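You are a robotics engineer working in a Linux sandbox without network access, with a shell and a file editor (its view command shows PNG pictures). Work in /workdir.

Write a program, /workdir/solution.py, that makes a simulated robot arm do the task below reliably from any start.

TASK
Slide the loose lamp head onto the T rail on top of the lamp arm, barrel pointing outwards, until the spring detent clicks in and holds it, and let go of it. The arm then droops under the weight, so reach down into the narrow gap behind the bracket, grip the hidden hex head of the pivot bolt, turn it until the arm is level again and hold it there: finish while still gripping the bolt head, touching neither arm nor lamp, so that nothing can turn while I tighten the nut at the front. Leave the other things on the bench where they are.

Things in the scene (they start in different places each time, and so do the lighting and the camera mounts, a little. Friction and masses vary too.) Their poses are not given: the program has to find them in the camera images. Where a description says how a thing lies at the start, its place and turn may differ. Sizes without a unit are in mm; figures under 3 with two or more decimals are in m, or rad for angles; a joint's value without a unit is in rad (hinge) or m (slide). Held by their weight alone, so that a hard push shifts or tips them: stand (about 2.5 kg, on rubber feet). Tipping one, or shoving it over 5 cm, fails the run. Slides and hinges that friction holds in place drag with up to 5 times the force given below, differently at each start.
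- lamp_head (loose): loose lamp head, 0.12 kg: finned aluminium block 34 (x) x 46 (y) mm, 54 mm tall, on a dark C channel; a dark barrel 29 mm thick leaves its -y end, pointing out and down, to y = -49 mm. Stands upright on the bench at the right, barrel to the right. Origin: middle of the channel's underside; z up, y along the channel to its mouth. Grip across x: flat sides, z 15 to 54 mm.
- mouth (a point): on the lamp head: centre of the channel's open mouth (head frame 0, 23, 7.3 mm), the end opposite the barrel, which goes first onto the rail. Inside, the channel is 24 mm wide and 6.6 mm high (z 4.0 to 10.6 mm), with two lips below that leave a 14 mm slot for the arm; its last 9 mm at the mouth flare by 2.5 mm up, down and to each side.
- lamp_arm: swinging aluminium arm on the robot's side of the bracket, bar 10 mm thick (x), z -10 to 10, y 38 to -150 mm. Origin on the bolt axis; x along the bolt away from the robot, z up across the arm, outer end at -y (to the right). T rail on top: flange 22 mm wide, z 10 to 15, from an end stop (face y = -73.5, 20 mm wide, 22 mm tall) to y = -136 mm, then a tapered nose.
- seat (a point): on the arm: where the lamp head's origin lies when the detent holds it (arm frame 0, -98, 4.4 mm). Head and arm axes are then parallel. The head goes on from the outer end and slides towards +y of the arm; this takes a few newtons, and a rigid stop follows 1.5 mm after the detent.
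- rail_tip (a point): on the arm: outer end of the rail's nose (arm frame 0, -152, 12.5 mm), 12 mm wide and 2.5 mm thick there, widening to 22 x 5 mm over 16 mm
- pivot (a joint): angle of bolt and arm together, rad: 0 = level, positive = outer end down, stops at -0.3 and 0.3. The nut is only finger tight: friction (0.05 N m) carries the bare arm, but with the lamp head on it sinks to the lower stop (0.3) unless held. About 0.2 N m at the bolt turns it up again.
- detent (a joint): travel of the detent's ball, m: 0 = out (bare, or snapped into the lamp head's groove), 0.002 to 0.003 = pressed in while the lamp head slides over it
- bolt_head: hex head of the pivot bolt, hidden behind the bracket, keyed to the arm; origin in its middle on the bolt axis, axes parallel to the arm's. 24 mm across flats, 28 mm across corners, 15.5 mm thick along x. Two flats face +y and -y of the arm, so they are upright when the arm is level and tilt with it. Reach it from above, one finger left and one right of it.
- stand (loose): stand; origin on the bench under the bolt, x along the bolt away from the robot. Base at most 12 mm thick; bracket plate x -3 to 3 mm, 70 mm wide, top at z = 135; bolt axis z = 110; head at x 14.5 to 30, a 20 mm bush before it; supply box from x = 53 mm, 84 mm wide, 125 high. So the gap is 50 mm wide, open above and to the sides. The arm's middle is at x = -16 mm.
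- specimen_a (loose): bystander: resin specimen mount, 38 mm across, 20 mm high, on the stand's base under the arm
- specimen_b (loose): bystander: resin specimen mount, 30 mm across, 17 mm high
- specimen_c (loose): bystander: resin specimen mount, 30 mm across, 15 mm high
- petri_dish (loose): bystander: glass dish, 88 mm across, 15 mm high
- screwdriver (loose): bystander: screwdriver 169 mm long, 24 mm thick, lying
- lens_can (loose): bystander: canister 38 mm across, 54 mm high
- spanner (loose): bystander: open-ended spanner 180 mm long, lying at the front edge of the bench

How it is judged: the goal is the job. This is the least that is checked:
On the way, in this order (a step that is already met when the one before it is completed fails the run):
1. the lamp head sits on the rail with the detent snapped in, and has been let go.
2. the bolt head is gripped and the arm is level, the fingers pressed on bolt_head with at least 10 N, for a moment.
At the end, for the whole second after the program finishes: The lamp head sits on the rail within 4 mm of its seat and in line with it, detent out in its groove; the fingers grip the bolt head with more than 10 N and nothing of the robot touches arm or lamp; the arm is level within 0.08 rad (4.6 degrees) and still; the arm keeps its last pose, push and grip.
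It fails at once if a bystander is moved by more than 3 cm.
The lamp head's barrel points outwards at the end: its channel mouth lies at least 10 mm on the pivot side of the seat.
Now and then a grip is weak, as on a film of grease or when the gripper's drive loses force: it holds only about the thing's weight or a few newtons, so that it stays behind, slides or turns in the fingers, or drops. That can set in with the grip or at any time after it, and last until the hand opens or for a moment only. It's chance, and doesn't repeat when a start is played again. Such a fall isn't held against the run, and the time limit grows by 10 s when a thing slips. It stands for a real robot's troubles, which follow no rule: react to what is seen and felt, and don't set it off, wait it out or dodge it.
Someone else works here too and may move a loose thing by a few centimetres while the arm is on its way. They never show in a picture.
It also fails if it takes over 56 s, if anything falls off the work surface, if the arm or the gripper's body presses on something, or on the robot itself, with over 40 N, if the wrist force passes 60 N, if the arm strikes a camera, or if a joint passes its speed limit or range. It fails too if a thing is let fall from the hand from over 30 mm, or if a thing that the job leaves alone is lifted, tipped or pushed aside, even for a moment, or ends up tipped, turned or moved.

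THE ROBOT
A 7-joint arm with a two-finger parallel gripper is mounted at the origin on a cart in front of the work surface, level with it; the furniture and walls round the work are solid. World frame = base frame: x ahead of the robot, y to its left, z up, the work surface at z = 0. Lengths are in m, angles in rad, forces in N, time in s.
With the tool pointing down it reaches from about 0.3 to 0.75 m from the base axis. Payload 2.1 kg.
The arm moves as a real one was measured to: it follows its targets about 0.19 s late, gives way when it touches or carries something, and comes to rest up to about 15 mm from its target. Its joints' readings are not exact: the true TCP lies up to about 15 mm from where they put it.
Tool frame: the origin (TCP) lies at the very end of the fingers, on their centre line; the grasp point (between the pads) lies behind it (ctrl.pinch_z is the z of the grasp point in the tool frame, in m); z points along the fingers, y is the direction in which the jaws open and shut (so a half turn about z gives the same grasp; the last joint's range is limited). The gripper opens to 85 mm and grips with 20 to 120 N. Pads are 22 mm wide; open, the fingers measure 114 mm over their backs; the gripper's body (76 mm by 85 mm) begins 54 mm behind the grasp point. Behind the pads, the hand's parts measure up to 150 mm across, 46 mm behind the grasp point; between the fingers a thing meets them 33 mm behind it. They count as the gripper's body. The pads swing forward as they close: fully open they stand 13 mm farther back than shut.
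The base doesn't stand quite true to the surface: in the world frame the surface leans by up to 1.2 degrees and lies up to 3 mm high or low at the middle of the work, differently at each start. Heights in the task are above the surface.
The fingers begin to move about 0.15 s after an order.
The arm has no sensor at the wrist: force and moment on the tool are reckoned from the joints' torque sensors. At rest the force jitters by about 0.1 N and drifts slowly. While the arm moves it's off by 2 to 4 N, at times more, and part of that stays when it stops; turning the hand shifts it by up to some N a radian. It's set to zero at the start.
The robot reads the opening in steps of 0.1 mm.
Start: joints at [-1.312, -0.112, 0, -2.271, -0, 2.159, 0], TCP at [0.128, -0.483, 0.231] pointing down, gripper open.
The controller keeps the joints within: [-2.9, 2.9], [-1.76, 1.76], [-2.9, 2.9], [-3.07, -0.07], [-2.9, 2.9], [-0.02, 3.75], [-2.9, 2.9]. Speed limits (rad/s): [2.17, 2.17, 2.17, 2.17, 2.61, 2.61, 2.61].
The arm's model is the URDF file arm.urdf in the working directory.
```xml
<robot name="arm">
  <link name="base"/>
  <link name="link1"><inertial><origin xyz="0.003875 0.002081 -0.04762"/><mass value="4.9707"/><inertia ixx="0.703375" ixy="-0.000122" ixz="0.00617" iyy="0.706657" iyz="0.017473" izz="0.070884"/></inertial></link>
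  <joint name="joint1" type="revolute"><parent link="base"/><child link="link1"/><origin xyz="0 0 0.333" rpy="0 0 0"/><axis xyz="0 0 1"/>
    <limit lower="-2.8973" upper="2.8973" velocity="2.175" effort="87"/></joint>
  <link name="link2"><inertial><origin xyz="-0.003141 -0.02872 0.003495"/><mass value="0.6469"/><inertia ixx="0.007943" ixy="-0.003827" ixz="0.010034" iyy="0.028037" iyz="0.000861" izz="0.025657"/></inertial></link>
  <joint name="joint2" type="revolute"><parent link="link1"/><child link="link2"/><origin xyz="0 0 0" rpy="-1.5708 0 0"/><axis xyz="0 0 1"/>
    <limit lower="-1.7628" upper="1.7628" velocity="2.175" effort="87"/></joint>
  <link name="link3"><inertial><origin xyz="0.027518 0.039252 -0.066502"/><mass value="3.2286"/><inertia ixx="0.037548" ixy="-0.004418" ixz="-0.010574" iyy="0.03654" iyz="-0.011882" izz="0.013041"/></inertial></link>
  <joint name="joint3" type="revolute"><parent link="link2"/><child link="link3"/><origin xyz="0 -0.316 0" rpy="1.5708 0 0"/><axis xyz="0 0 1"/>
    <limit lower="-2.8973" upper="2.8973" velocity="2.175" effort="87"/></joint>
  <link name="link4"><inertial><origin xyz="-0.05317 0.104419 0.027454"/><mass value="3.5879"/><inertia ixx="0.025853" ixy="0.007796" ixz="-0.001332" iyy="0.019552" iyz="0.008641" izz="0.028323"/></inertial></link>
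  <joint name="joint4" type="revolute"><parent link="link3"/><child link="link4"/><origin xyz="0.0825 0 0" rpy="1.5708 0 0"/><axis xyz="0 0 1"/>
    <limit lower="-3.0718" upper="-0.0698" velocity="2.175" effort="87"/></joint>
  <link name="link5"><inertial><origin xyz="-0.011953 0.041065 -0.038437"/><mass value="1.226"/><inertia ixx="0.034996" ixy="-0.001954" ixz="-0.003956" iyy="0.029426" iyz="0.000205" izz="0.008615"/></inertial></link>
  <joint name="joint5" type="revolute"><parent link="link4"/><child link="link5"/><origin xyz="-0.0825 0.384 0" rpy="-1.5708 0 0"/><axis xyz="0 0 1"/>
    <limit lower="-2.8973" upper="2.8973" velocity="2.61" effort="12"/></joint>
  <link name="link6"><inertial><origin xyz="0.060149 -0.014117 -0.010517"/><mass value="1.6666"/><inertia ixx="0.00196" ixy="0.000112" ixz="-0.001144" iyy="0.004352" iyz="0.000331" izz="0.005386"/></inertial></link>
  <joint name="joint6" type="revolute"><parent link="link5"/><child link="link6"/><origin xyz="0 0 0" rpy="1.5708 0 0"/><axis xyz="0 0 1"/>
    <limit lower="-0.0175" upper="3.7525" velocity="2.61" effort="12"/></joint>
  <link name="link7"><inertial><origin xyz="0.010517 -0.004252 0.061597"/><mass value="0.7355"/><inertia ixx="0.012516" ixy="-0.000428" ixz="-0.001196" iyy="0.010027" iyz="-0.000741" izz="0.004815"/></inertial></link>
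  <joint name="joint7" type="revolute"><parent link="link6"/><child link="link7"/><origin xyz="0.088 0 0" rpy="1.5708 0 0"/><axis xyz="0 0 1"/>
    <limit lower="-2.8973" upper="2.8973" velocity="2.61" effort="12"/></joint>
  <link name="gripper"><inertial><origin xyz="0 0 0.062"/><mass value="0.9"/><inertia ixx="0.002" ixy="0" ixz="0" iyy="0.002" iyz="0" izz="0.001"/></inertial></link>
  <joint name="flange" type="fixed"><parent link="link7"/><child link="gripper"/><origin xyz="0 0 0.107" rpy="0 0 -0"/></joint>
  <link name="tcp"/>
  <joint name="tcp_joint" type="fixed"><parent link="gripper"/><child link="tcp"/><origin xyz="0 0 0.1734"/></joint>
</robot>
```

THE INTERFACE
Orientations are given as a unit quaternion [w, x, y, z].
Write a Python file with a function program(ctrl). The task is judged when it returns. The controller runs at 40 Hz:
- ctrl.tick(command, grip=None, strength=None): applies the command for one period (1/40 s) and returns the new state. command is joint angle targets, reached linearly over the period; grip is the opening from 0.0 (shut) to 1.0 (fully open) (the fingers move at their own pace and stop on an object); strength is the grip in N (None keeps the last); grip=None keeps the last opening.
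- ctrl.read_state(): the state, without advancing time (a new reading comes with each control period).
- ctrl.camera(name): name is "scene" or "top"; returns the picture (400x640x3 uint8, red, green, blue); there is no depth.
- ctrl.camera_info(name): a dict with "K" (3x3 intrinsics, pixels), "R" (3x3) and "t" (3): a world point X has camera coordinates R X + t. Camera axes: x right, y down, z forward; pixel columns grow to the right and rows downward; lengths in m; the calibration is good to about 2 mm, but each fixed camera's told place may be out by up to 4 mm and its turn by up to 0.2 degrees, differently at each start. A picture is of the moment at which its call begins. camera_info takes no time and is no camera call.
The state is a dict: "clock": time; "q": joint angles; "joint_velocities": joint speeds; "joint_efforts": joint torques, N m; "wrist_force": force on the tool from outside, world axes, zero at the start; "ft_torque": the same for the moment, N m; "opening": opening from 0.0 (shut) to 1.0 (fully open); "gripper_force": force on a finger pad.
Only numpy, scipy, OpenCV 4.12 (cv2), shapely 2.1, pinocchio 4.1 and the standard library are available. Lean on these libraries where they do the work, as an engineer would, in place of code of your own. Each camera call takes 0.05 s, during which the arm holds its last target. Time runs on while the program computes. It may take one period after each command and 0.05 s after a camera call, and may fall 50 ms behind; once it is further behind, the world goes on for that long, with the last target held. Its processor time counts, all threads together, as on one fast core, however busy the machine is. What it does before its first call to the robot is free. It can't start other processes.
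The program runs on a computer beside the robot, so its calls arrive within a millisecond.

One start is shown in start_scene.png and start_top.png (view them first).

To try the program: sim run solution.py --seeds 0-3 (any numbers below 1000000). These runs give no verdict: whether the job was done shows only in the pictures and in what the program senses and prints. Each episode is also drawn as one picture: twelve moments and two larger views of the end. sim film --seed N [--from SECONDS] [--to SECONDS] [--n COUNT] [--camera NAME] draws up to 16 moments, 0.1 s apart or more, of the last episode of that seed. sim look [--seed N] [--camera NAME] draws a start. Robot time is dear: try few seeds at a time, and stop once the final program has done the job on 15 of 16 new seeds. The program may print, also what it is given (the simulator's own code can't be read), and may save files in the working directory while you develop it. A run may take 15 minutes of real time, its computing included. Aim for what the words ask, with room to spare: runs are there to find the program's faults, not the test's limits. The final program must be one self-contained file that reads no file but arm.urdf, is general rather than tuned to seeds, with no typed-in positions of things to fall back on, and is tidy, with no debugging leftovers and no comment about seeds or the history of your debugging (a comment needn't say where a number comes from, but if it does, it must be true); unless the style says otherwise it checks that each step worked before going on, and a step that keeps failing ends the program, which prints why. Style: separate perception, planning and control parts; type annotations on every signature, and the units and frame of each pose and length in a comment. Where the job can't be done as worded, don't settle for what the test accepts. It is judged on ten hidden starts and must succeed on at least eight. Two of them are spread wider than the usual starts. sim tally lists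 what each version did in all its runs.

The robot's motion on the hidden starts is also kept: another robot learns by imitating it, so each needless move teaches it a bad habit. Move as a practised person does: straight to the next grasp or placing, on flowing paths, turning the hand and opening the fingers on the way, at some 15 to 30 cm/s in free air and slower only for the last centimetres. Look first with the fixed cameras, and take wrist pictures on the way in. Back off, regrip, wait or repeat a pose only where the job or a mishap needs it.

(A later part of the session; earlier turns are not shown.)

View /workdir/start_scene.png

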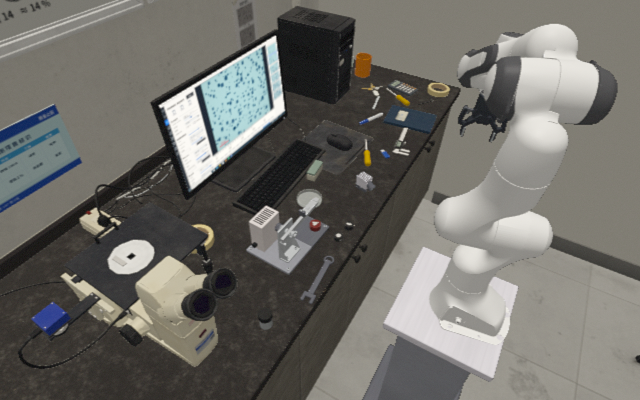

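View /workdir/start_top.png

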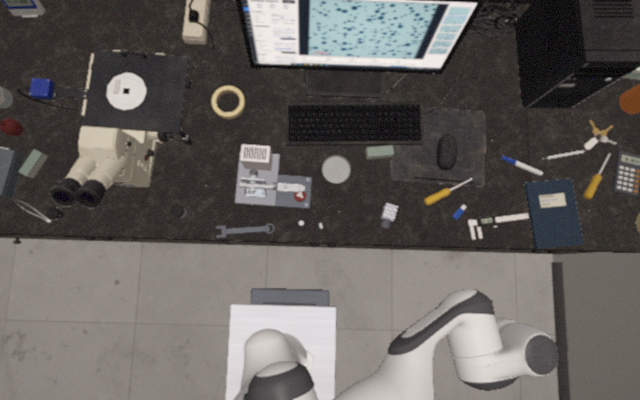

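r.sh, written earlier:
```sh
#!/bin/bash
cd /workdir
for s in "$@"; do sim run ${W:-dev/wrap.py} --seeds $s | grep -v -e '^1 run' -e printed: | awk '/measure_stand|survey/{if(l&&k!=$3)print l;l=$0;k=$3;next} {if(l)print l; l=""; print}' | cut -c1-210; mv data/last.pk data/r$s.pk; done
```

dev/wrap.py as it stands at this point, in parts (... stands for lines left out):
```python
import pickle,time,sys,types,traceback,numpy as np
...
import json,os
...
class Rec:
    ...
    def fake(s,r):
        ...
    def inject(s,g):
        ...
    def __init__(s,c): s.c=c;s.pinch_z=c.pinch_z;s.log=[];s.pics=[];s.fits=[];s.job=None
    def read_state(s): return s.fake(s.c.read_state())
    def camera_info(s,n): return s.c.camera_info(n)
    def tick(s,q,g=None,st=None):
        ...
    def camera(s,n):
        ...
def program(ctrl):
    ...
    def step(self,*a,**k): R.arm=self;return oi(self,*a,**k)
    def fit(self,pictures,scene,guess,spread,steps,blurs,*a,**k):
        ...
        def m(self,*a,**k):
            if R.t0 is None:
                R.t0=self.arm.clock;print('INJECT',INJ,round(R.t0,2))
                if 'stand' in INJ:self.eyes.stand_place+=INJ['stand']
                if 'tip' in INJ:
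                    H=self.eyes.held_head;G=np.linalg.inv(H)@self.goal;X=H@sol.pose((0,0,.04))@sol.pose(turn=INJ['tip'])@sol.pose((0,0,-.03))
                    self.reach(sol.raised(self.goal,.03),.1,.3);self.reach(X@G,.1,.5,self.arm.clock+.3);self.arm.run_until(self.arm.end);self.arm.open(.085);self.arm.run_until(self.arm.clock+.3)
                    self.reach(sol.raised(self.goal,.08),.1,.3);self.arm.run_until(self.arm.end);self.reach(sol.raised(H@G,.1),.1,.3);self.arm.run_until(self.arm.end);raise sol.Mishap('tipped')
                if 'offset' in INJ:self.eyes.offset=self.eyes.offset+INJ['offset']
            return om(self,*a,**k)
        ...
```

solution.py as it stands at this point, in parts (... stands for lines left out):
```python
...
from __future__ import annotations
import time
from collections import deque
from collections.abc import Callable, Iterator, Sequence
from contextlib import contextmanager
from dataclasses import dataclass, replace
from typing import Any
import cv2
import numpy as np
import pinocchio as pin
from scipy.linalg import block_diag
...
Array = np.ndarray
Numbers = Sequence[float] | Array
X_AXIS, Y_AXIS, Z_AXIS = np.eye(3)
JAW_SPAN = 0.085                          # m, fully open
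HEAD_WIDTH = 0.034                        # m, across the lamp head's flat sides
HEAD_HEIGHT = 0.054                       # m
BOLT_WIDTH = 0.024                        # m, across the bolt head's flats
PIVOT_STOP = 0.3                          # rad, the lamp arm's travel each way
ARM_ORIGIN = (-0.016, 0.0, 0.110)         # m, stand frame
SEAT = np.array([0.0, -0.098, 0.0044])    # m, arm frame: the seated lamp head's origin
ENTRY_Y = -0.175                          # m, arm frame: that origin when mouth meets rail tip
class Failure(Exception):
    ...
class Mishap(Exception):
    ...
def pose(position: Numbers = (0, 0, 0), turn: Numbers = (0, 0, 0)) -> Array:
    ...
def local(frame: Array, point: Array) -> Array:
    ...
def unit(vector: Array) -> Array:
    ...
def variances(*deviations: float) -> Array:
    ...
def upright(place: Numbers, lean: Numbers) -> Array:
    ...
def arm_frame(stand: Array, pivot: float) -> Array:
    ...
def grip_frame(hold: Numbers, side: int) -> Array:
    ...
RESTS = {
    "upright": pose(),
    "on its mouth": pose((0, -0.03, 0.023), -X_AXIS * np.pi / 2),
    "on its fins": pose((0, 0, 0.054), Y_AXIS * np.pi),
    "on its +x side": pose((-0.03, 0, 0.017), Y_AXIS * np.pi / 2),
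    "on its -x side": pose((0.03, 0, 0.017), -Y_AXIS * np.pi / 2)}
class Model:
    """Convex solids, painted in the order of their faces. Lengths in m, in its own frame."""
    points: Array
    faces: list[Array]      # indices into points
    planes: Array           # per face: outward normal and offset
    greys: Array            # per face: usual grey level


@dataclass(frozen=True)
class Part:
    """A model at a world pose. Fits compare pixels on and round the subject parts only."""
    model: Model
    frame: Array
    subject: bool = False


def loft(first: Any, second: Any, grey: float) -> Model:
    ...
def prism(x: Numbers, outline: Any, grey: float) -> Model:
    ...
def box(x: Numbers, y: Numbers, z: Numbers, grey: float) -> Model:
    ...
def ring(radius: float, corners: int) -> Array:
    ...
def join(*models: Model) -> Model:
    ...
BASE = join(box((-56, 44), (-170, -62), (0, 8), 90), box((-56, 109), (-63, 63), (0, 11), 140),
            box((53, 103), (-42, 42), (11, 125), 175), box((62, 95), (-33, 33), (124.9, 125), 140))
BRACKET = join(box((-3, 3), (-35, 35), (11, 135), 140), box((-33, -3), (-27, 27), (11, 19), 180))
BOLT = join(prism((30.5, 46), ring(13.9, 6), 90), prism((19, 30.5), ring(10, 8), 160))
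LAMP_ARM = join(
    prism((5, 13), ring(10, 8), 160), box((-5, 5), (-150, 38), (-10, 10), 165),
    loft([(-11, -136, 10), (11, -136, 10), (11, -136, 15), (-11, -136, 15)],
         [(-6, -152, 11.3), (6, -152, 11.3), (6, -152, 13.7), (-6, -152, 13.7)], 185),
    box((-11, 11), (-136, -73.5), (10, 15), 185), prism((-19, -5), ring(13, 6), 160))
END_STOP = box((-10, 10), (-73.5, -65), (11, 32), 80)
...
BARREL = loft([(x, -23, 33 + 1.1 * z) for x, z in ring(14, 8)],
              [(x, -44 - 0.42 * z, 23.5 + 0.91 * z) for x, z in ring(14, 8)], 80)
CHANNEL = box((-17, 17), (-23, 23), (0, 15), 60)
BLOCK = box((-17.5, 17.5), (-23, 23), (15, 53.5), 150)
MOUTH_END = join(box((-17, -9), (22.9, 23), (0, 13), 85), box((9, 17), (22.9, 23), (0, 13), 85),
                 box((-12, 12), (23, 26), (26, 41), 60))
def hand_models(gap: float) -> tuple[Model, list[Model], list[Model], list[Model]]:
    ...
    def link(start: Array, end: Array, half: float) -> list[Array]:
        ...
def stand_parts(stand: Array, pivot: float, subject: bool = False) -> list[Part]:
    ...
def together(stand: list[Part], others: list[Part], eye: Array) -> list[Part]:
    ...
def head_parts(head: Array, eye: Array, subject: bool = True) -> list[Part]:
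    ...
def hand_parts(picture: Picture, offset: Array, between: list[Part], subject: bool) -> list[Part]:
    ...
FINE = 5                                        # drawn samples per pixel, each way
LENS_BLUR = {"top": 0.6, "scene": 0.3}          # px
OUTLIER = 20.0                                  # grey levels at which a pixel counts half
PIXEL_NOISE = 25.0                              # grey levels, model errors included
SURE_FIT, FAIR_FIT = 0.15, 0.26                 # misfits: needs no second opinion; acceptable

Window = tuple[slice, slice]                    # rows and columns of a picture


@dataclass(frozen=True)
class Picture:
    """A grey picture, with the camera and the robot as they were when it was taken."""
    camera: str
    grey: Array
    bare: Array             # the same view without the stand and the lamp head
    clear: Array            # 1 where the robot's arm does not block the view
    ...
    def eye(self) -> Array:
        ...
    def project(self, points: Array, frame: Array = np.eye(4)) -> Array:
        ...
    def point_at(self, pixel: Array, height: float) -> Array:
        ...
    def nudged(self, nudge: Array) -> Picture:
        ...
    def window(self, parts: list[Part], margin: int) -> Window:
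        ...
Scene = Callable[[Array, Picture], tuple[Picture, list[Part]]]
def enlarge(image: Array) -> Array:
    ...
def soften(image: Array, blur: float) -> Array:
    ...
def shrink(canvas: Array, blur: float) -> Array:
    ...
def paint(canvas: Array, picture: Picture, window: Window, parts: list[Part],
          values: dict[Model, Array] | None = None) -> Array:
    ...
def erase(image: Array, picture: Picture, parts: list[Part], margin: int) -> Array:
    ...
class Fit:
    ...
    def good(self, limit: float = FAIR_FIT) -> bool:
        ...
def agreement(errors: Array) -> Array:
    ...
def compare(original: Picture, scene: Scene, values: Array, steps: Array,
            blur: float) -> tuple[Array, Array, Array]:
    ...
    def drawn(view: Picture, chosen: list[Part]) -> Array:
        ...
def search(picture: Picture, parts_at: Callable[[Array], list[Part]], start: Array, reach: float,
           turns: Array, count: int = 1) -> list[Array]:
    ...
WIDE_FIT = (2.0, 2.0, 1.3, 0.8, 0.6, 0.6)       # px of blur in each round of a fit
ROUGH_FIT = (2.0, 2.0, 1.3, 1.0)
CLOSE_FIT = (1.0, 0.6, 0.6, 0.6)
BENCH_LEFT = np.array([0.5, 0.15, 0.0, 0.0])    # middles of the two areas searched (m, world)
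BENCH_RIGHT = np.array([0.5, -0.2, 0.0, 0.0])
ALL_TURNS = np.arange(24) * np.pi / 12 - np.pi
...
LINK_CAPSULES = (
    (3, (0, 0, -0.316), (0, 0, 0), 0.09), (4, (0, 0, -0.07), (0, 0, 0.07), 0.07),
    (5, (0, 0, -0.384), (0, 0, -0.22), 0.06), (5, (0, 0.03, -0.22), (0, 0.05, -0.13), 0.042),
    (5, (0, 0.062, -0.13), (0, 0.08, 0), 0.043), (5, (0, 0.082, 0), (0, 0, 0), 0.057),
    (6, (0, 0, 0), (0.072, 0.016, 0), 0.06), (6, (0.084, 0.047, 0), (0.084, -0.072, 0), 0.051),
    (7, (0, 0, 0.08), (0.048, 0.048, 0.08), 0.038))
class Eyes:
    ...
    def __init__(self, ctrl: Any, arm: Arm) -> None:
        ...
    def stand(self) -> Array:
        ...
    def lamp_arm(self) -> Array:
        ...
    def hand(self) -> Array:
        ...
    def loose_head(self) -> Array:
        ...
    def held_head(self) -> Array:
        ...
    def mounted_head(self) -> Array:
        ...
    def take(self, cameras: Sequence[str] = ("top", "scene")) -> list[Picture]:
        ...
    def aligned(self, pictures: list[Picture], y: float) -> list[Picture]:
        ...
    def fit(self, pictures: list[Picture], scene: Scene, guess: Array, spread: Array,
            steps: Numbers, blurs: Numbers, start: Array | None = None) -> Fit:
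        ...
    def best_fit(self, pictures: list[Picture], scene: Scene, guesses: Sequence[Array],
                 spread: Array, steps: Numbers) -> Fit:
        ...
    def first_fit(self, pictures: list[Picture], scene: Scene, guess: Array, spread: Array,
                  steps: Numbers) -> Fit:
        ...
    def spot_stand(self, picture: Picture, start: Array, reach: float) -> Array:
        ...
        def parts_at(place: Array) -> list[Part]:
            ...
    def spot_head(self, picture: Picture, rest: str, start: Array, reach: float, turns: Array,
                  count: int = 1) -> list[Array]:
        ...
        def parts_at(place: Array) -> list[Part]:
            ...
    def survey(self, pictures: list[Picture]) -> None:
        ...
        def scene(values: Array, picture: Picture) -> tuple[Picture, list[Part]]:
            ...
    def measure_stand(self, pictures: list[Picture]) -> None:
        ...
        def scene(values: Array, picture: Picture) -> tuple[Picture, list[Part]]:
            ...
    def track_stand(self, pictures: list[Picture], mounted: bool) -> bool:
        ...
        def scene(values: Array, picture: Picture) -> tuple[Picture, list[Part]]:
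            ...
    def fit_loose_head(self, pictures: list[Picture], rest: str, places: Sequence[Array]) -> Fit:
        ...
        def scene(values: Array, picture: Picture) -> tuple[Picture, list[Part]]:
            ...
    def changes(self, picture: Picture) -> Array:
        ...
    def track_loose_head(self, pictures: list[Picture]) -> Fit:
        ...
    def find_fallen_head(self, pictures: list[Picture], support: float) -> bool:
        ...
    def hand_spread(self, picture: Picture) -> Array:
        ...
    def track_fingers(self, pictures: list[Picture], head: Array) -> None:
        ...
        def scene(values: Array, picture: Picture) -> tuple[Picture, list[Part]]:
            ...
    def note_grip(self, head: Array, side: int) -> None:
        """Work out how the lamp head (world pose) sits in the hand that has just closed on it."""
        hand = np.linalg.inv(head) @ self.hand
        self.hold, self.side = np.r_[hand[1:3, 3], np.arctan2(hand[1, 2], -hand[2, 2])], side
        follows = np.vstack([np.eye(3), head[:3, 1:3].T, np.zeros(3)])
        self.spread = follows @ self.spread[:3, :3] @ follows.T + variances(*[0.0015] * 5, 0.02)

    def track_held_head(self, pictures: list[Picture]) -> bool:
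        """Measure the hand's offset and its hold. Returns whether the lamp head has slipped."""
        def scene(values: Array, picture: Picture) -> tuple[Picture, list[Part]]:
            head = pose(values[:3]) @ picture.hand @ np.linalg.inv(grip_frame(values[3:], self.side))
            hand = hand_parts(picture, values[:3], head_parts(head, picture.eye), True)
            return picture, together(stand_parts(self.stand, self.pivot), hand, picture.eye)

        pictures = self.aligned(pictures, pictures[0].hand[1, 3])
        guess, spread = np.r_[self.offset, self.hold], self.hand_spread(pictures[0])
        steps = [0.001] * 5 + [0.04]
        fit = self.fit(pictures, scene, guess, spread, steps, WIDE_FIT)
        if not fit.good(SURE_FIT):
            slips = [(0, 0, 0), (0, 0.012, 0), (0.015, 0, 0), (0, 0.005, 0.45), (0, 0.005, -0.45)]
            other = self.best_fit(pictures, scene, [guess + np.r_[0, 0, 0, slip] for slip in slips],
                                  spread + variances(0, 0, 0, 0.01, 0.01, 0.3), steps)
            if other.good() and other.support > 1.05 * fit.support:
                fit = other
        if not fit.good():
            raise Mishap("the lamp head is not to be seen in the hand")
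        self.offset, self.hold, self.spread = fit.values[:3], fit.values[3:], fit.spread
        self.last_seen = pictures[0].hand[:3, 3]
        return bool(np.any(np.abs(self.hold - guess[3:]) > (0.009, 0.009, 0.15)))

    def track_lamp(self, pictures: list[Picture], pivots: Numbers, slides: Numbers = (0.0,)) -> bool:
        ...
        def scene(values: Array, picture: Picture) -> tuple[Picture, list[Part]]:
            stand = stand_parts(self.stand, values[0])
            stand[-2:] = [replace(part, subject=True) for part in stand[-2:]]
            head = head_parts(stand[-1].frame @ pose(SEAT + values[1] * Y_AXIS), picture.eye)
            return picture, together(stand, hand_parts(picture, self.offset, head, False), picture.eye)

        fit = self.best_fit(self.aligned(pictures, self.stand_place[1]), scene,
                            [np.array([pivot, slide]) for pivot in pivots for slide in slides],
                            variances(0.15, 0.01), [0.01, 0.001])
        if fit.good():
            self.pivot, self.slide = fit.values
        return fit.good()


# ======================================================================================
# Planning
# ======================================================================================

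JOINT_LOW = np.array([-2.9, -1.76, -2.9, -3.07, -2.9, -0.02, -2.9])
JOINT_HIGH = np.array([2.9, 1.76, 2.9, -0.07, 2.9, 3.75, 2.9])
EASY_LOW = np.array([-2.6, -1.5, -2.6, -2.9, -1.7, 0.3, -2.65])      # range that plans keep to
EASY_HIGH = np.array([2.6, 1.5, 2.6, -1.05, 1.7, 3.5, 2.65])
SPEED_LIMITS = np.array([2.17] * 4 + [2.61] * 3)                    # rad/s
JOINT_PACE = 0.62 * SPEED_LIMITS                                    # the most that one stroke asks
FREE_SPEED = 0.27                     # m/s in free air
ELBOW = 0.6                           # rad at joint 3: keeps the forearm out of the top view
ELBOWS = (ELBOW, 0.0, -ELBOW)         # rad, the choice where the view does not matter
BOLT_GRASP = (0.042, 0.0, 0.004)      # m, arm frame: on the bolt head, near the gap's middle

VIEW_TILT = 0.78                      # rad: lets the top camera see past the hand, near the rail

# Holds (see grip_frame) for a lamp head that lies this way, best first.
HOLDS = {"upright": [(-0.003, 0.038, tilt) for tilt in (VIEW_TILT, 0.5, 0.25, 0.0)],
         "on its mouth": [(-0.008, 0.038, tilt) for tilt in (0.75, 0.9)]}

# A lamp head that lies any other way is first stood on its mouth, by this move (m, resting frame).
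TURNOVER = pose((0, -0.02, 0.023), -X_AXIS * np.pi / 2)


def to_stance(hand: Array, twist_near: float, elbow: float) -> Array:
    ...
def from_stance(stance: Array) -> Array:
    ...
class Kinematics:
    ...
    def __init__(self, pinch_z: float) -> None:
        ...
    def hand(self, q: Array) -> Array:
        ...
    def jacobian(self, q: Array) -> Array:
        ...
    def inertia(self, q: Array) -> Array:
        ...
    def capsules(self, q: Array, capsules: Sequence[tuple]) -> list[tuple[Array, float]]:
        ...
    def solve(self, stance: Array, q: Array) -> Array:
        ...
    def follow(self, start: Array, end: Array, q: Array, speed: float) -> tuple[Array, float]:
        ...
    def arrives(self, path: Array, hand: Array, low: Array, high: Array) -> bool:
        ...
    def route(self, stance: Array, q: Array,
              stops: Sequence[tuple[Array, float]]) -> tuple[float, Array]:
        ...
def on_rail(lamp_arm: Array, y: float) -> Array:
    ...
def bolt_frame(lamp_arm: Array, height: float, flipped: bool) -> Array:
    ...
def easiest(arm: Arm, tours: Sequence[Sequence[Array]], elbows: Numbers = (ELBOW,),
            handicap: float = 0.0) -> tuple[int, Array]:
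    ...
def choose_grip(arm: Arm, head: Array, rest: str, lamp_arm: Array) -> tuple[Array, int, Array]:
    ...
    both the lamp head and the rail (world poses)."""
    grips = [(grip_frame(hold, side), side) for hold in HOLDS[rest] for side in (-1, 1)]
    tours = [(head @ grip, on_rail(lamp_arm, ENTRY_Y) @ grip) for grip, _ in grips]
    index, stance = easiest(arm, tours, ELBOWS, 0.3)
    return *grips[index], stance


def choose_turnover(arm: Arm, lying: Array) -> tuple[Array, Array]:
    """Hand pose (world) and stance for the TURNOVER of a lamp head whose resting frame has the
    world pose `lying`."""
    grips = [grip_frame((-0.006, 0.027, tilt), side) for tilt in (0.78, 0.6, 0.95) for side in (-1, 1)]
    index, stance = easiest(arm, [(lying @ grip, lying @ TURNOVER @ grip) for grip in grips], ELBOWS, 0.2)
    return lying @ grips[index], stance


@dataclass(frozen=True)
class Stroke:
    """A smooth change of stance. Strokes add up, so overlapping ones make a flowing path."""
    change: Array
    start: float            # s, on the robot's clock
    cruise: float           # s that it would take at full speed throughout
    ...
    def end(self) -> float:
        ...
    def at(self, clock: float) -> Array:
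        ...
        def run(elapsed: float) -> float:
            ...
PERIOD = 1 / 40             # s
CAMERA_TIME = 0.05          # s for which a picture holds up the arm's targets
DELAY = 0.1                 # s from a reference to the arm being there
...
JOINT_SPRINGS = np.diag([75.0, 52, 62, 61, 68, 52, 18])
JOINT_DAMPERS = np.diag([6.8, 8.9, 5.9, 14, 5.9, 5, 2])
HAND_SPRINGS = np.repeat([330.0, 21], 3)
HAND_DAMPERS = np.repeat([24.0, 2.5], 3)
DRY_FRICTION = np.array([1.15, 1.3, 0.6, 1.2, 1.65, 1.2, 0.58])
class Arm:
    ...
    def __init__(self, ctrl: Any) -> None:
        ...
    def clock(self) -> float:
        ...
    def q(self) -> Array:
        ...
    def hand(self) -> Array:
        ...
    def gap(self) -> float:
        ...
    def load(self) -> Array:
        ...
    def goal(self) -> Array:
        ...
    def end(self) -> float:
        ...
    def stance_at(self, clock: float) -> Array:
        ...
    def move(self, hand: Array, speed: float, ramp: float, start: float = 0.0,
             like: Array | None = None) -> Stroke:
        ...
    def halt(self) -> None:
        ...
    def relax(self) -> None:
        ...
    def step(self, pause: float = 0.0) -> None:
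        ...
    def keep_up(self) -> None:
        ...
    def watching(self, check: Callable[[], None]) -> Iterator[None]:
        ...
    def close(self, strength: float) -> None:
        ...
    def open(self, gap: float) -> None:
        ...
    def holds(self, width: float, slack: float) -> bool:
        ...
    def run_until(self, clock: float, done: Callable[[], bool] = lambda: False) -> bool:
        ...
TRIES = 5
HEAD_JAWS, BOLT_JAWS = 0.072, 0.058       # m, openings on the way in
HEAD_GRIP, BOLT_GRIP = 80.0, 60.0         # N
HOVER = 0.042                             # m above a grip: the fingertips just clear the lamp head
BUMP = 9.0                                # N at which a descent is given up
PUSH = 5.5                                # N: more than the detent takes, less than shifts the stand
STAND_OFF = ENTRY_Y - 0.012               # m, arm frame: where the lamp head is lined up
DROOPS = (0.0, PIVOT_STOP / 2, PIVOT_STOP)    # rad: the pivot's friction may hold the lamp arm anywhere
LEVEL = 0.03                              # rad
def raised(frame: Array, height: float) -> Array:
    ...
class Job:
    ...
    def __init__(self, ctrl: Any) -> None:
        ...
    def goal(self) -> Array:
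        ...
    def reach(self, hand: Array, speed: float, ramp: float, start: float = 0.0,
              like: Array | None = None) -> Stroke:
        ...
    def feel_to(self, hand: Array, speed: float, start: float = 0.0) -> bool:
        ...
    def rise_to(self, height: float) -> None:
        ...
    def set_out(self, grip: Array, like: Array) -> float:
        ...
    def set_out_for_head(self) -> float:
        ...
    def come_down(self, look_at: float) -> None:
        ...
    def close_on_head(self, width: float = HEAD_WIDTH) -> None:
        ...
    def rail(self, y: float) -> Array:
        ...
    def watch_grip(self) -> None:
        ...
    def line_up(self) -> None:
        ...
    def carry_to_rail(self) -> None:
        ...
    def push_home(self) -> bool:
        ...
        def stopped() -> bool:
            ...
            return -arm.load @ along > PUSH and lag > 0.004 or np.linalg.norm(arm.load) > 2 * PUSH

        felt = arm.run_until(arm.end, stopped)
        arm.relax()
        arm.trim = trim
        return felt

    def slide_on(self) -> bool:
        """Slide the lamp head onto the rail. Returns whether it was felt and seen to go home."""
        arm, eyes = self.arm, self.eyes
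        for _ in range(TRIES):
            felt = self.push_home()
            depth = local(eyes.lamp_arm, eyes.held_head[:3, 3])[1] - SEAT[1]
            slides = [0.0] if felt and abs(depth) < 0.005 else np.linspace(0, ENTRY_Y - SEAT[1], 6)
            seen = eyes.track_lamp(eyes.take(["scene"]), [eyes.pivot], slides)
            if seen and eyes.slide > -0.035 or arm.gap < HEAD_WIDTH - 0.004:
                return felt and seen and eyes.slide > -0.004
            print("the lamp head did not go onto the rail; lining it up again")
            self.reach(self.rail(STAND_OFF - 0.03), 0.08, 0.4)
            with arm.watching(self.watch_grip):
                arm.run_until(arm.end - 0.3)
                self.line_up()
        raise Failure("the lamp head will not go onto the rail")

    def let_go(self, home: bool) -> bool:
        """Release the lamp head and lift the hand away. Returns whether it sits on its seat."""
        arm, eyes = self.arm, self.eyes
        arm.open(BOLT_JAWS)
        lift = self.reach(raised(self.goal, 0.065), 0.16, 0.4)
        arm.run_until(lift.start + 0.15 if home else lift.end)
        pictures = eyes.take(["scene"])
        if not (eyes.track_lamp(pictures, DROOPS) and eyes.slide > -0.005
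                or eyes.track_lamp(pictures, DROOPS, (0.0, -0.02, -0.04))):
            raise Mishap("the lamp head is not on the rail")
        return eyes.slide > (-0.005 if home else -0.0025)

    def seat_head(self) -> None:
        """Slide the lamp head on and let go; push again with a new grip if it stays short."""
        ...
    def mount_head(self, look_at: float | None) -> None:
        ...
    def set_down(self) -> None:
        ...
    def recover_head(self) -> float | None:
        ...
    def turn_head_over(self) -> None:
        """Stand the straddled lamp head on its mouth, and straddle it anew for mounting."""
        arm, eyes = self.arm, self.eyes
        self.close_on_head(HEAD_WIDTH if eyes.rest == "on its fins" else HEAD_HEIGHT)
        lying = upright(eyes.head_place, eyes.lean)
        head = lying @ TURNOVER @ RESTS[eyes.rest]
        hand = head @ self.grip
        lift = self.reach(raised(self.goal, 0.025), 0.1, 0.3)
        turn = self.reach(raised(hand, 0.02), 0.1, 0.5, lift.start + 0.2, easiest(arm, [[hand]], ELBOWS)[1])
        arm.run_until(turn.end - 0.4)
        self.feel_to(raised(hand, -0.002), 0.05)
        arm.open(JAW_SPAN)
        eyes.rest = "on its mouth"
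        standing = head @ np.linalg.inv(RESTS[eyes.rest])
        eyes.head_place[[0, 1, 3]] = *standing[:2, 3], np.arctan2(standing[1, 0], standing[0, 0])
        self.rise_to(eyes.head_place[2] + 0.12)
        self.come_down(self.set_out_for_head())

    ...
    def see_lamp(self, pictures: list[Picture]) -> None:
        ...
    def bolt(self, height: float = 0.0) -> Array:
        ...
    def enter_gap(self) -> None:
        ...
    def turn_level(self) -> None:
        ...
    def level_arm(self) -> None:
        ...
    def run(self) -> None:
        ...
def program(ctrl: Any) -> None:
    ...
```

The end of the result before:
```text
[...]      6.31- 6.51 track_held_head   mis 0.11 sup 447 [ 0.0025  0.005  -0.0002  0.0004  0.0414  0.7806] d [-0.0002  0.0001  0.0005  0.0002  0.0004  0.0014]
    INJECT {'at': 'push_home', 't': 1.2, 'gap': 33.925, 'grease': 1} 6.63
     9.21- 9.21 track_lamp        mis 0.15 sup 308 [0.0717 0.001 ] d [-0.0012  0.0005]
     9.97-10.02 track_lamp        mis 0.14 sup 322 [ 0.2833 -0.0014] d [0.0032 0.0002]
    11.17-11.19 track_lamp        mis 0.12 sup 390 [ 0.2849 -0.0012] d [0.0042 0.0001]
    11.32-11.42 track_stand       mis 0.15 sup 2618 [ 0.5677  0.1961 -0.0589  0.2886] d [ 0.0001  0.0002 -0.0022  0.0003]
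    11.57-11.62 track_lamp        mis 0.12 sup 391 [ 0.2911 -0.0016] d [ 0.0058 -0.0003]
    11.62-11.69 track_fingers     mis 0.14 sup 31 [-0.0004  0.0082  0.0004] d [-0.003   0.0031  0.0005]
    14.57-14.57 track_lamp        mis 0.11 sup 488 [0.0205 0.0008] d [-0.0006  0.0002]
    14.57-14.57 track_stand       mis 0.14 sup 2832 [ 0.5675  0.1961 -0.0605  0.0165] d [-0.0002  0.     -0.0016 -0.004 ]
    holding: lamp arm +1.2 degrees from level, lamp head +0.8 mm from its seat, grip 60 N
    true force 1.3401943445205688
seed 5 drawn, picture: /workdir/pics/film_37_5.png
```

```bash
cd /workdir; python - <<'E'
s=open('dev/wrap.py').read()
s=s.replace("""                if 'offset' in INJ""","""                if 'lay' in INJ:
                    a=self.arm;up=sol.raised;H=self.eyes.held_head;G=np.linalg.inv(H)@self.goal;X=H@sol.pose((0,-.03,.023),(-np.pi/2,0,0))
                    def go(h,sp=.15):self.reach(h,sp,.4,like=sol.easiest(a,[[h]],sol.ELBOWS)[1]);a.run_until(a.end-.1)
                    go(up(self.goal,.03));go(up(X@G,.02));self.feel_to(X@G,.05);a.open(.085);a.run_until(a.clock+.2);go(up(self.goal,.08))
                    if INJ['lay']!='mouth':
                        L=X@np.linalg.inv(sol.RESTS[INJ['lay']])@np.linalg.inv(sol.TURNOVER);gs=[sol.grip_frame((-.006,.027,.78),k) for k in(1,-1)]
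                        g=gs[sol.easiest(a,[(L@sol.TURNOVER@g,L@g) for g in gs],sol.ELBOWS)[0]]
                        go(up(L@sol.TURNOVER@g,.08));go(L@sol.TURNOVER@g);a.close(60);go(up(self.goal,.03));go(up(L@g,.02));self.feel_to(L@g,.05);a.open(.085);a.run_until(a.clock+.2);go(up(self.goal,.08))
                    raise sol.Mishap('laid')
                if 'offset' in INJ""")
open('dev/wrap.py','w').write(s)
E
t(){ echo "$1" > dev/inject.json; dev/r.sh $2 | grep -v -e survey -e measure_stand; }
t '{"at":"carry_to_rail","lay":"on its +x side"}' 10
```

```text
seed 10: ran (11.63 s, 0.18 s of it while the program computed)
  peaks (forces smoothed over 0.04 s; joint_speed as a share of its limit): {'wrist_N': 3.27, 'joint_speed': 0.64}
     2.43- 2.53 fit_loose_head    mis 0.08 sup 436 [ 0.4666 -0.227   0.2396] d [ 0.0001 -0.0002 -0.0004]
     2.53- 2.63 track_fingers     mis 0.05 sup 139 [0.0046 0.0078 0.0031] d [0.0046 0.0078 0.0031]
     2.86- 2.96 fit_loose_head    mis 0.08 sup 426 [ 0.4666 -0.2269  0.2491] d [ 0.0001 -0.0002  0.0012]
     2.96- 3.11 track_fingers     mis 0.06 sup 142 [0.0046 0.0075 0.0031] d [ 0.     -0.0004  0.    ]
    INJECT {'at': 'carry_to_rail', 'lay': 'on its +x side'} 4.43
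    stopped: the next pose is out of the arm's reach
seed 10 drawn, picture: /workdir/pics/film_38_10.png
```

```bash
cd /workdir; cat > dev/plan2.py <<'E'
import sys;sys.path.insert(0,'.')
import solution as sol,pickle,numpy as np
st=pickle.load(open('data/s0.pkl','rb'))['state']
class C:
    pinch_z=-.0187
    def read_state(s):return st
a=sol.Arm(C());LA=sol.arm_frame(sol.upright([.53,.18,0,0],[0,0]),0)
for x,y in((.48,-.29),(.45,-.1),(.54,-.15),(.5,0)):
    o=[];m=[]
    for yaw in np.arange(-3,3.1,.5):
        L=sol.upright([x,y,0,yaw],[0,0])
        try:sol.choose_turnover(a,L);o.append('ok')
        except sol.Failure:o.append('--')
        try:sol.choose_grip(a,L@sol.RESTS['on its mouth'],'on its mouth',LA);m.append('ok')
        except sol.Failure:m.append('--')
    print(x,y,'turnover',*o,'| mouth',*m)
E
python dev/plan2.py; sim film --seed 10 --from 4 --to 11.5 --n 6
```

```text
0.48 -0.29 turnover ok -- -- -- ok ok ok -- -- -- ok ok ok | mouth ok ok ok ok ok ok ok -- -- -- ok ok ok
0.45 -0.1 turnover ok -- -- -- ok ok ok -- -- -- -- ok ok | mouth ok ok ok ok ok ok ok -- -- -- -- ok ok
0.54 -0.15 turnover ok -- -- -- ok ok ok ok -- -- ok ok ok | mouth ok ok ok ok ok ok ok ok -- -- ok ok ok
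0.5 0 turnover ok -- -- -- -- ok ok ok -- -- -- ok ok | mouth ok ok ok ok ok ok ok -- -- -- -- ok ok
picture: /workdir/pics/part_0_10.png
```

```bash
cd /workdir; t(){ echo "$1" > dev/inject.json; dev/r.sh $2 | grep -v -e survey -e measure_stand; }
python - <<'E'
exec(open('dev/ed.py').read())
rep("for tilt in (0.75, 0.9)]}","for tilt in (VIEW_TILT, 0.95, 1.1)]}")
sec('def choose_turnover','@dataclass(frozen=True)\nclass Stroke','''def choose_turnover(arm: Arm, lying: Array) -> tuple[Array, Array]:
    """Hand pose (world) and stance with which to grip a lamp head for its TURNOVER. `lying` is
    the world pose of its resting frame."""
    hands = [lying @ grip_frame((-0.006, 0.027, tilt), side) for tilt in (0.78, 0.55) for side in (-1, 1)]
    index, stance = easiest(arm, [[hand] for hand in hands], ELBOWS, 0.3)
    return hands[index], stance


''')
rep('''        lying = upright(eyes.head_place, eyes.lean)
        head = lying @ TURNOVER @ RESTS[eyes.rest]
        hand = head @ self.grip
        lift = self.reach(raised(self.goal, 0.025), 0.1, 0.3)
        turn = self.reach(raised(hand, 0.02), 0.1, 0.5, lift.start + 0.2, easiest(arm, [[hand]], ELBOWS)[1])
''','''        yaws = np.arctan2(eyes.head_place[1], eyes.head_place[0]) + np.array([0, np.pi])
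        heads = [upright((*eyes.head_place[:3], yaw), eyes.lean) @ TURNOVER @ RESTS[eyes.rest]
                 for yaw in np.r_[yaws, yaws + np.pi / 2]]
        index, stance = easiest(arm, [[head @ self.grip] for head in heads], ELBOWS, 0.3)
        head, hand = heads[index], heads[index] @ self.grip
        lift = self.reach(raised(self.goal, 0.03), 0.1, 0.3)
        turn = self.reach(raised(hand, 0.025), 0.1, 0.5, lift.start + 0.25, stance)
''')
save()
s=open('dev/wrap.py').read()
s=s.replace("""                    if INJ['lay']!='mouth':""","""                    if INJ['lay']!='mouth':
                        X0=X""").replace("X=H@sol.pose((0,-.03,.023),(-np.pi/2,0,0))","X=H@sol.pose(turn=(0,0,INJ.get('yaw',0)))@sol.pose((0,-.03,.023),(-np.pi/2,0,0))")
s=s.replace("g=gs[sol.easiest(a,[(L@sol.TURNOVER@g,L@g) for g in gs],sol.ELBOWS)[0]]","g=gs[sol.easiest(a,[(L@sol.TURNOVER@g,) for g in gs],sol.ELBOWS)[0]];L2=sol.upright((*L[:3,3],-.45),(0,0))").replace("go(up(L@g,.02));self.feel_to(L@g,.05)","go(up(L2@g,.02));self.feel_to(L2@g,.05)")
open('dev/wrap.py','w').write(s)
E
python dev/plan2.py; t '{"at":"carry_to_rail","lay":"mouth"}' 0
```

```text
0.48 -0.29 turnover ok -- -- ok ok ok ok ok ok ok ok ok ok | mouth ok ok ok ok ok ok ok ok -- ok ok ok ok
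0.45 -0.1 turnover ok -- -- -- ok ok ok ok ok ok ok ok ok | mouth ok ok ok ok ok ok ok ok -- -- ok ok ok
0.54 -0.15 turnover ok ok -- -- ok ok ok ok ok ok ok ok ok | mouth ok ok ok ok ok ok ok ok -- -- ok ok ok
0.5 0 turnover ok -- -- -- -- ok ok ok ok ok ok ok ok | mouth ok ok ok ok ok ok ok ok -- -- -- ok ok
seed 0: ran (26.02 s, 2.02 s of it while the program computed)
  peaks (forces smoothed over 0.04 s; joint_speed as a share of its limit): {'wrist_N': 10.2, 'joint_speed': 0.64}
     2.39- 2.47 fit_loose_head    mis 0.09 sup 514 [ 0.4818 -0.2675 -0.4185] d [-0.     -0.0001  0.0092]
     2.47- 2.62 track_fingers     mis 0.07 sup 150 [ 0.0075  0.0047 -0.0026] d [ 0.0075  0.0047 -0.0026]
     2.84- 2.92 fit_loose_head    mis 0.08 sup 447 [ 0.4819 -0.2677 -0.4057] d [ 0.     -0.0001  0.0034]
     2.92- 3.04 track_fingers     mis 0.07 sup 121 [ 0.007   0.0035 -0.0024] d [-0.0005 -0.0012  0.0002]
    INJECT {'at': 'carry_to_rail', 'lay': 'mouth'} 4.37
    laid; going for a new grip
     9.54- 9.57 fit_loose_head    mis 0.29 sup 261 [ 0.4768 -0.2636 -0.4088] d [-0.0007 -0.0001 -0.0098]
     9.57- 9.57 fit_loose_head    mis 0.28 sup 263 [ 0.4767 -0.2635 -0.4268] d [-0.0001 -0.0004 -0.0112]
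    10.34-10.34 fit_loose_head    mis 0.27 sup 266 [ 0.476  -0.2634 -0.5046] d [-0.0004 -0.0009  0.07  ]
    10.34-10.34 fit_loose_head    mis 0.18 sup 350 [ 0.4762 -0.2681 -0.3931] d [0.     0.0003 0.0121]
    10.34-10.34 fit_loose_head    mis 0.31 sup 236 [ 0.477  -0.2641 -0.4486] d [-0.001   0.0016 -0.0524]
    10.34-10.34 fit_loose_head    mis 0.29 sup 241 [ 0.4738 -0.2675  1.113 ] d [-0.0007 -0.0007 -0.0167]
    10.34-10.34 fit_loose_head    mis 0.25 sup 273 [ 0.4816 -0.2676 -0.4982] d [ 0.0003 -0.     -0.0349]
    12.12-12.19 fit_loose_head    mis 0.19 sup 349 [ 0.4761 -0.2681 -0.4029] d [-0.0001  0.0003 -0.0022]
    12.39-12.47 fit_loose_head    mis 0.19 sup 349 [ 0.4761 -0.2681 -0.4029] d [-0.0001  0.0003 -0.0022]
    12.47-12.62 track_fingers     mis 0.12 sup 53 [ 0.0015  0.0075 -0.0033] d [-0.0055  0.004  -0.0009]
    12.82-12.89 fit_loose_head    mis 0.16 sup 279 [ 0.4757 -0.2679 -0.4119] d [-0.      0.0001 -0.005 ]
    13.07-13.09 fit_loose_head    mis 0.16 sup 279 [ 0.4757 -0.268  -0.4159] d [-0.      0.0002 -0.0192]
    13.09-13.09 track_fingers     mis 0.08 sup 57 [ 0.0008  0.0082 -0.0025] d [-0.0007  0.0007  0.0008]
    16.23-16.43 track_held_head   mis 0.13 sup 458 [ 0.0045  0.0034  0.0002 -0.0067  0.0367  0.7705] d [ 0.0038 -0.0047  0.0027  0.0023 -0.0013 -0.0089]
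    16.57-16.77 track_held_head   mis 0.12 sup 445 [ 0.0046  0.0036 -0.0002 -0.0061  0.0368  0.7532] d [ 0.      0.0002 -0.0004  0.0006  0.0001 -0.0173]
    19.40-19.40 track_lamp        mis 0.10 sup 405 [-0.0023  0.0012] d [ 0.0039 -0.0001]
    20.13-20.18 track_lamp        mis 0.12 sup 388 [0.2139 0.0003] d [0.0033 0.0002]
    21.28-21.33 track_lamp        mis 0.11 sup 435 [ 0.2905 -0.0012] d [0.0043 0.0002]
    21.33-21.41 track_fingers     mis 0.14 sup 63 [ 0.003   0.0077 -0.0002] d [-0.0016  0.0041 -0.    ]
    24.36-24.36 track_lamp        mis 0.09 sup 652 [ 0.0151 -0.0001] d [-0.0004  0.0005]
    holding: lamp arm +0.9 degrees from level, lamp head -0.1 mm from its seat, grip 61 N
seed 0 drawn, picture: /workdir/pics/film_39_0.png
```

```bash
cd /workdir; t(){ echo "$1" > dev/inject.json; dev/r.sh $2 | grep -v -e survey -e measure_stand; }
t '{"at":"carry_to_rail","lay":"on its +x side","yaw":-1.5}' 0
t '{"at":"turn_level","t":0.7,"gap":23.9}' 3
t '{"at":"push_home","offset":[0.001,0,0.008]}' 8
```

```text
seed 0: ran (6.23 s, 0.21 s of it while the program computed)
  peaks (forces smoothed over 0.04 s; joint_speed as a share of its limit): {'wrist_N': 2.47, 'joint_speed': 0.22}
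     2.41- 2.48 fit_loose_head    mis 0.09 sup 514 [ 0.4817 -0.2675 -0.4173] d [-0.     -0.0001  0.0085]
     2.48- 2.58 track_fingers     mis 0.07 sup 151 [ 0.0075  0.0047 -0.0026] d [ 0.0075  0.0047 -0.0026]
     2.81- 2.88 fit_loose_head    mis 0.07 sup 450 [ 0.4819 -0.2676 -0.4082] d [-0.     -0.     -0.0019]
     2.88- 2.98 track_fingers     mis 0.07 sup 121 [ 0.0074  0.0039 -0.0031] d [-0.     -0.0008 -0.0005]
    INJECT {'at': 'carry_to_rail', 'lay': 'on its +x side', 'yaw': -1.5} 4.31
    stopped: the next pose is out of the arm's reach
seed 0 drawn, picture: /workdir/pics/film_40_0.png
seed 3: ran (19.32 s, 0.88 s of it while the program computed)
  peaks (forces smoothed over 0.04 s; joint_speed as a share of its limit): {'wrist_N': 9.82, 'joint_speed': 0.62}; upsets: ['lamp_head was moved 25 mm at 1.4 s']
     2.36- 2.43 fit_loose_head    mis 0.09 sup 411 [ 0.4917 -0.2879 -0.0188] d [-0.0002  0.0015 -0.0002]
     2.43- 2.56 track_fingers     mis 0.08 sup 130 [0.0046 0.0023 0.0041] d [0.0046 0.0023 0.0041]
     2.76- 2.83 fit_loose_head    mis 0.09 sup 377 [ 0.4917 -0.288  -0.0186] d [ 0.0001  0.0002 -0.0001]
     2.83- 2.96 track_fingers     mis 0.07 sup 140 [0.005  0.001  0.0034] d [ 0.0004 -0.0013 -0.0007]
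     5.61- 5.81 track_held_head   mis 0.14 sup 436 [ 0.0025  0.0014  0.0009 -0.0016  0.0417  0.7888] d [-0.0025  0.0004 -0.0025  0.0013  0.0023  0.0086]
     5.96- 6.16 track_held_head   mis 0.13 sup 446 [ 0.0022  0.0026  0.0018 -0.001   0.0423  0.7777] d [-0.0003  0.0012  0.0009  0.0006  0.0006 -0.0111]
     8.81- 8.81 track_lamp        mis 0.12 sup 300 [-0.0027  0.0015] d [0.0074 0.0007]
     9.56- 9.58 track_lamp        mis 0.12 sup 329 [ 0.2645 -0.001 ] d [0.01 0.  ]
    10.81-10.86 track_lamp        mis 0.11 sup 356 [ 0.2983 -0.002 ] d [ 0.0026 -0.0005]
    10.88-10.96 track_fingers     mis 0.12 sup 39 [-0.0004  0.0057  0.0001] d [-0.0026  0.0031 -0.0017]
    INJECT {'at': 'turn_level', 't': 0.7, 'gap': 23.9} 11.96
    13.91-13.91 track_lamp        mis 0.15 sup 417 [0.0639 0.0007] d [0.0155 0.0006]
    the grip on the bolt head has gone weak; going for a new grip
    14.84-14.84 track_lamp        mis 0.09 sup 240 [ 0.3064 -0.0016] d [0.0019 0.0005]
    17.65-17.65 track_lamp        mis 0.12 sup 430 [0.0176 0.0023] d [0.0063 0.0005]
    holding: lamp arm +1.0 degrees from level, lamp head +2.3 mm from its seat, grip 61 N
seed 3 drawn, picture: /workdir/pics/film_41_3.png
seed 8: ran (18.69 s, 0.99 s of it while the program computed)
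  peaks (forces smoothed over 0.04 s; joint_speed as a share of its limit): {'wrist_N': 8.13, 'joint_speed': 0.54}; upsets: ['lamp_head was moved 16 mm at 1.9 s']
     2.42- 2.50 fit_loose_head    mis 0.07 sup 448 [ 0.5302 -0.3034 -0.5896] d [0.0001 0.0001 0.0053]
     2.50- 2.60 track_fingers     mis 0.06 sup 142 [0.0019 0.0026 0.0054] d [0.0019 0.0026 0.0054]
     2.83- 2.90 fit_loose_head    mis 0.07 sup 400 [ 0.5302 -0.3035 -0.5764] d [-0.0001 -0.0003  0.0062]
     2.90- 3.00 track_fingers     mis 0.06 sup 123 [0.002  0.0024 0.0059] d [ 0.0001 -0.0001  0.0005]
     5.90- 6.10 track_held_head   mis 0.13 sup 471 [ 0.0011  0.0027  0.0031 -0.0032  0.0416  0.8023] d [-0.0009  0.0002 -0.0028  0.0004  0.0018  0.0216]
     6.25- 6.45 track_held_head   mis 0.13 sup 457 [ 0.0012  0.0024  0.0025 -0.0029  0.0422  0.8049] d [ 0.0001 -0.0003 -0.0006  0.0003  0.0006  0.0026]
    INJECT {'at': 'push_home', 'offset': [0.001, 0, 0.008]} 6.55
     8.25- 8.25 track_lamp        mis 0.15 sup 348 [ 0.0357 -0.0234] d [ 0.0124 -0.0002]
     9.68- 9.68 track_lamp        mis 0.12 sup 436 [ 0.0563 -0.0282] d [ 0.0077 -0.0025]
     9.68- 9.68 track_lamp        mis 0.12 sup 434 [ 0.0564 -0.0282] d [0.0021 0.0001]
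    the lamp head is short of its seat; gripping it again
    13.47-13.53 track_lamp        mis 0.12 sup 386 [0.0792 0.0004] d [ 0.0039 -0.0004]
    14.65-14.70 track_lamp        mis 0.10 sup 406 [0.0773 0.0009] d [ 0.0048 -0.0005]
    14.70-14.78 track_fingers     mis 0.14 sup 37 [-0.0059  0.0076  0.0076] d [-0.0081  0.0052 -0.0029]
    17.07-17.07 track_lamp        mis 0.14 sup 438 [0.011 0.001] d [0.0017 0.0004]
    holding: lamp arm +0.6 degrees from level, lamp head +1.0 mm from its seat, grip 59 N
seed 8 drawn, picture: /workdir/pics/film_42_8.png
```

```bash
cd /workdir; python - <<'E'
exec(open('dev/ed.py').read())
sec('    def slide_on','    def let_go','''    def slide_on(self) -> bool:
        """Slide the lamp head onto the rail. Returns whether it was felt and seen to go home;
        if not, it has slipped in the fingers."""
        arm, eyes = self.arm, self.eyes
        for _ in range(TRIES):
            felt = self.push_home()
            pushed = local(eyes.lamp_arm, eyes.held_head[:3, 3])[1] - SEAT[1]
            slides = [0.0] if felt and abs(pushed) < 0.005 else np.linspace(0, ENTRY_Y - SEAT[1], 6)
            engaged = eyes.track_lamp(eyes.take(["scene"]), [eyes.pivot], slides) and eyes.slide > -0.045
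            home = engaged and felt and eyes.slide > -0.004
            if arm.gap < HEAD_WIDTH - 0.004 or engaged and abs(pushed - eyes.slide) > 0.006:
                return home
            if engaged:
                eyes.note_contact()
                if home:
                    return True
                print("the lamp head binds on the rail; straightening it")
                continue
            print("the lamp head did not go onto the rail; lining it up again")
            self.reach(self.rail(STAND_OFF - 0.03), 0.08, 0.4)
            with arm.watching(self.watch_grip):
                arm.run_until(arm.end - 0.3)
                self.line_up()
        raise Failure("the lamp head will not go onto the rail")

''')
rep('''    def track_held_head''','''    def note_contact(self) -> None:
        """Correct the hand's offset from the rail, on which it holds the lamp head."""
        self.offset = self.offset + self.mounted_head[:3, 3] - self.held_head[:3, 3]
        self.last_seen = self.arm.hand[:3, 3]

    def track_held_head''')
save()
s=open('dev/wrap.py').read()
s=s.replace("self.eyes.offset+INJ['offset']","self.eyes.offset+INJ['offset']\n                if 'settle' in INJ:self.reach(self.rail(sol.STAND_OFF),.08,.3);self.arm.run_until(self.arm.end)")
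open('dev/wrap.py','w').write(s)
E
t(){ echo "$1" > dev/inject.json; dev/r.sh $2 | grep -v -e survey -e measure_stand; }
t '{"at":"carry_to_rail","lay":"on its -x side"}' 10
t '{"at":"push_home","offset":[0.008,0,0],"settle":1}' 0 | tail -n +7
t '{"at":"push_home","offset":[0,0,-0.009],"settle":1}' 4 | tail -n +7
```

```text
seed 10: ran (27.96 s, 1.51 s of it while the program computed)
  peaks (forces smoothed over 0.04 s; joint_speed as a share of its limit): {'wrist_N': 8.24, 'joint_speed': 0.68}
     2.42- 2.48 fit_loose_head    mis 0.08 sup 436 [ 0.4666 -0.2269  0.2406] d [ 0.0001 -0.0001  0.001 ]
     2.48- 2.58 track_fingers     mis 0.05 sup 139 [0.0048 0.0073 0.0023] d [0.0048 0.0073 0.0023]
     2.77- 2.85 fit_loose_head    mis 0.08 sup 426 [ 0.4666 -0.2268  0.2508] d [ 0.0001 -0.0002 -0.0001]
     2.85- 2.95 track_fingers     mis 0.07 sup 138 [0.0047 0.0073 0.0026] d [-0.0001 -0.      0.0002]
    INJECT {'at': 'carry_to_rail', 'lay': 'on its -x side'} 4.28
    laid; going for a new grip
    18.20-18.25 fit_loose_head    mis 0.35 sup 304 [ 0.463  -0.2247 -0.2333] d [ 0.     -0.0003 -0.231 ]
    18.25-18.25 fit_loose_head    mis 0.29 sup 358 [ 0.4631 -0.2255 -0.4427] d [ 0.0007 -0.0013 -0.0607]
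    18.97-18.97 fit_loose_head    mis 0.30 sup 332 [ 0.4634 -0.2255 -0.4651] d [ 0.0002 -0.0007 -0.0917]
    18.97-18.97 fit_loose_head    mis 0.40 sup 245 [ 0.4651 -0.2315  1.1849] d [-0.0007  0.0008 -0.0348]
    18.97-18.97 fit_loose_head    mis 0.46 sup 167 [ 0.4623 -0.2364  2.095 ] d [-0.0017  0.0018  0.0095]
    18.97-18.97 fit_loose_head    mis 0.11 sup 487 [ 0.4673 -0.2287  2.6381] d [0.0002 0.0003 0.02  ]
    18.97-18.97 fit_loose_head    mis 0.07 sup 556 [ 0.4673 -0.2285 -0.5025] d [-0.0002 -0.0001 -0.0232]
    20.66-20.73 fit_loose_head    mis 0.07 sup 590 [ 0.4673 -0.2287 -0.4953] d [-0.0002 -0.0002 -0.0057]
    20.73-20.88 track_fingers     mis 0.07 sup 131 [0.0041 0.0063 0.0007] d [-0.0006 -0.001  -0.0019]
    21.13-21.23 fit_loose_head    mis 0.08 sup 587 [ 0.4673 -0.2287 -0.487 ] d [-0.0001 -0.0002  0.0002]
    21.23-21.36 track_fingers     mis 0.06 sup 121 [0.0035 0.0057 0.0007] d [-0.0006 -0.0006  0.0001]
    stopped: the next pose is out of the arm's reach
seed 10 drawn, picture: /workdir/pics/film_43_10.png
     5.84- 6.04 track_held_head   mis 0.12 sup 450 [ 0.0047  0.0049 -0.0005 -0.004   0.0388  0.772 ] d [-0.0026  0.0009  0.0025 -0.0005 -0.0007 -0.007 ]
     6.17- 6.37 track_held_head   mis 0.12 sup 423 [ 0.0046  0.0043 -0.0008 -0.004   0.0389  0.7684] d [-0.0001 -0.0006 -0.0003  0.      0.0002 -0.0036]
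    INJECT {'at': 'push_home', 'offset': [0.008, 0, 0], 'settle': 1} 6.47
     7.72- 7.72 track_lamp        mis 0.17 sup 457 [ 0.0024 -0.0771] d [-0.0001  0.    ]
    the lamp head did not go onto the rail; lining it up again
     8.90- 9.10 track_held_head   mis 0.12 sup 412 [ 0.0051  0.0043 -0.0017 -0.004   0.039   0.7696] d [-0.0075 -0.     -0.0009 -0.      0.0001  0.0012]
     9.20- 9.40 track_held_head   mis 0.12 sup 419 [ 0.0047  0.0043 -0.0015 -0.0041  0.0387  0.7726] d [-0.0004  0.0001  0.0001 -0.0001 -0.0003  0.003 ]
    12.00-12.00 track_lamp        mis 0.10 sup 391 [0.0138 0.001 ] d [ 0.0028 -0.0003]
    12.73-12.76 track_lamp        mis 0.11 sup 389 [0.2368 0.0003] d [ 0.0043 -0.0002]
    13.88-13.91 track_lamp        mis 0.11 sup 437 [ 0.2916 -0.0015] d [0.0031 0.0001]
    13.93-13.98 track_fingers     mis 0.13 sup 63 [ 0.0034  0.006  -0.0014] d [-0.0001  0.0014  0.0009]
    16.88-16.88 track_lamp        mis 0.09 sup 645 [ 0.0136 -0.0003] d [0.0007 0.0004]
    holding: lamp arm +0.8 degrees from level, lamp head -0.3 mm from its seat, grip 60 N
seed 0 drawn, picture: /workdir/pics/film_44_0.png
     5.68- 5.88 track_held_head   mis 0.12 sup 466 [-0.0008  0.0078 -0.0027 -0.0027  0.0388  0.7849] d [-0.0019 -0.0003  0.      0.0004 -0.0004  0.0041]
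     6.01- 6.21 track_held_head   mis 0.11 sup 486 [-0.0009  0.0071 -0.0026 -0.0023  0.0394  0.7949] d [-0.0002 -0.0007  0.0001  0.0004  0.0006  0.01  ]
     6.36- 6.56 track_held_head   mis 0.12 sup 473 [-0.0013  0.0071 -0.003  -0.0021  0.0396  0.8033] d [-0.0003  0.     -0.0004  0.0002  0.0002  0.0084]
    INJECT {'at': 'push_home', 'offset': [0, 0, -0.009], 'settle': 1} 6.68
     9.61- 9.61 track_lamp        mis 0.17 sup 297 [-0.003  -0.0059] d [0.0246 0.0002]
    10.88-10.88 track_lamp        mis 0.22 sup 315 [-0.0425 -0.005 ] d [-0.0109 -0.0004]
    the lamp head is short of its seat; gripping it again
    14.13-14.18 track_lamp        mis 0.17 sup 326 [-0.0341 -0.0072] d [-0.0127  0.0001]
    14.63-14.68 track_lamp        mis 0.17 sup 326 [-0.0341 -0.0072] d [-0.0127  0.0001]
    the lamp head is short of its seat; gripping it again
    17.53-17.58 track_lamp        mis 0.18 sup 312 [-0.0382 -0.0072] d [-0.0033  0.0006]
    18.03-18.08 track_lamp        mis 0.18 sup 312 [-0.0382 -0.0072] d [-0.0033  0.0006]
    the lamp head is short of its seat; gripping it again
    20.98-21.03 track_lamp        mis 0.19 sup 313 [-0.039  -0.0075] d [0.001  0.0006]
    21.48-21.53 track_lamp        mis 0.19 sup 313 [-0.039  -0.0075] d [0.001  0.0006]
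    the lamp head is short of its seat; gripping it again
    24.38-24.43 track_lamp        mis 0.18 sup 313 [-0.031  -0.0076] d [0.0055 0.0006]
    24.88-24.93 track_lamp        mis 0.18 sup 313 [-0.031  -0.0076] d [0.0055 0.0006]
    the lamp head is short of its seat; gripping it again
    stopped: the detent will not snap in
seed 4 drawn, picture: /workdir/pics/film_45_4.png
```

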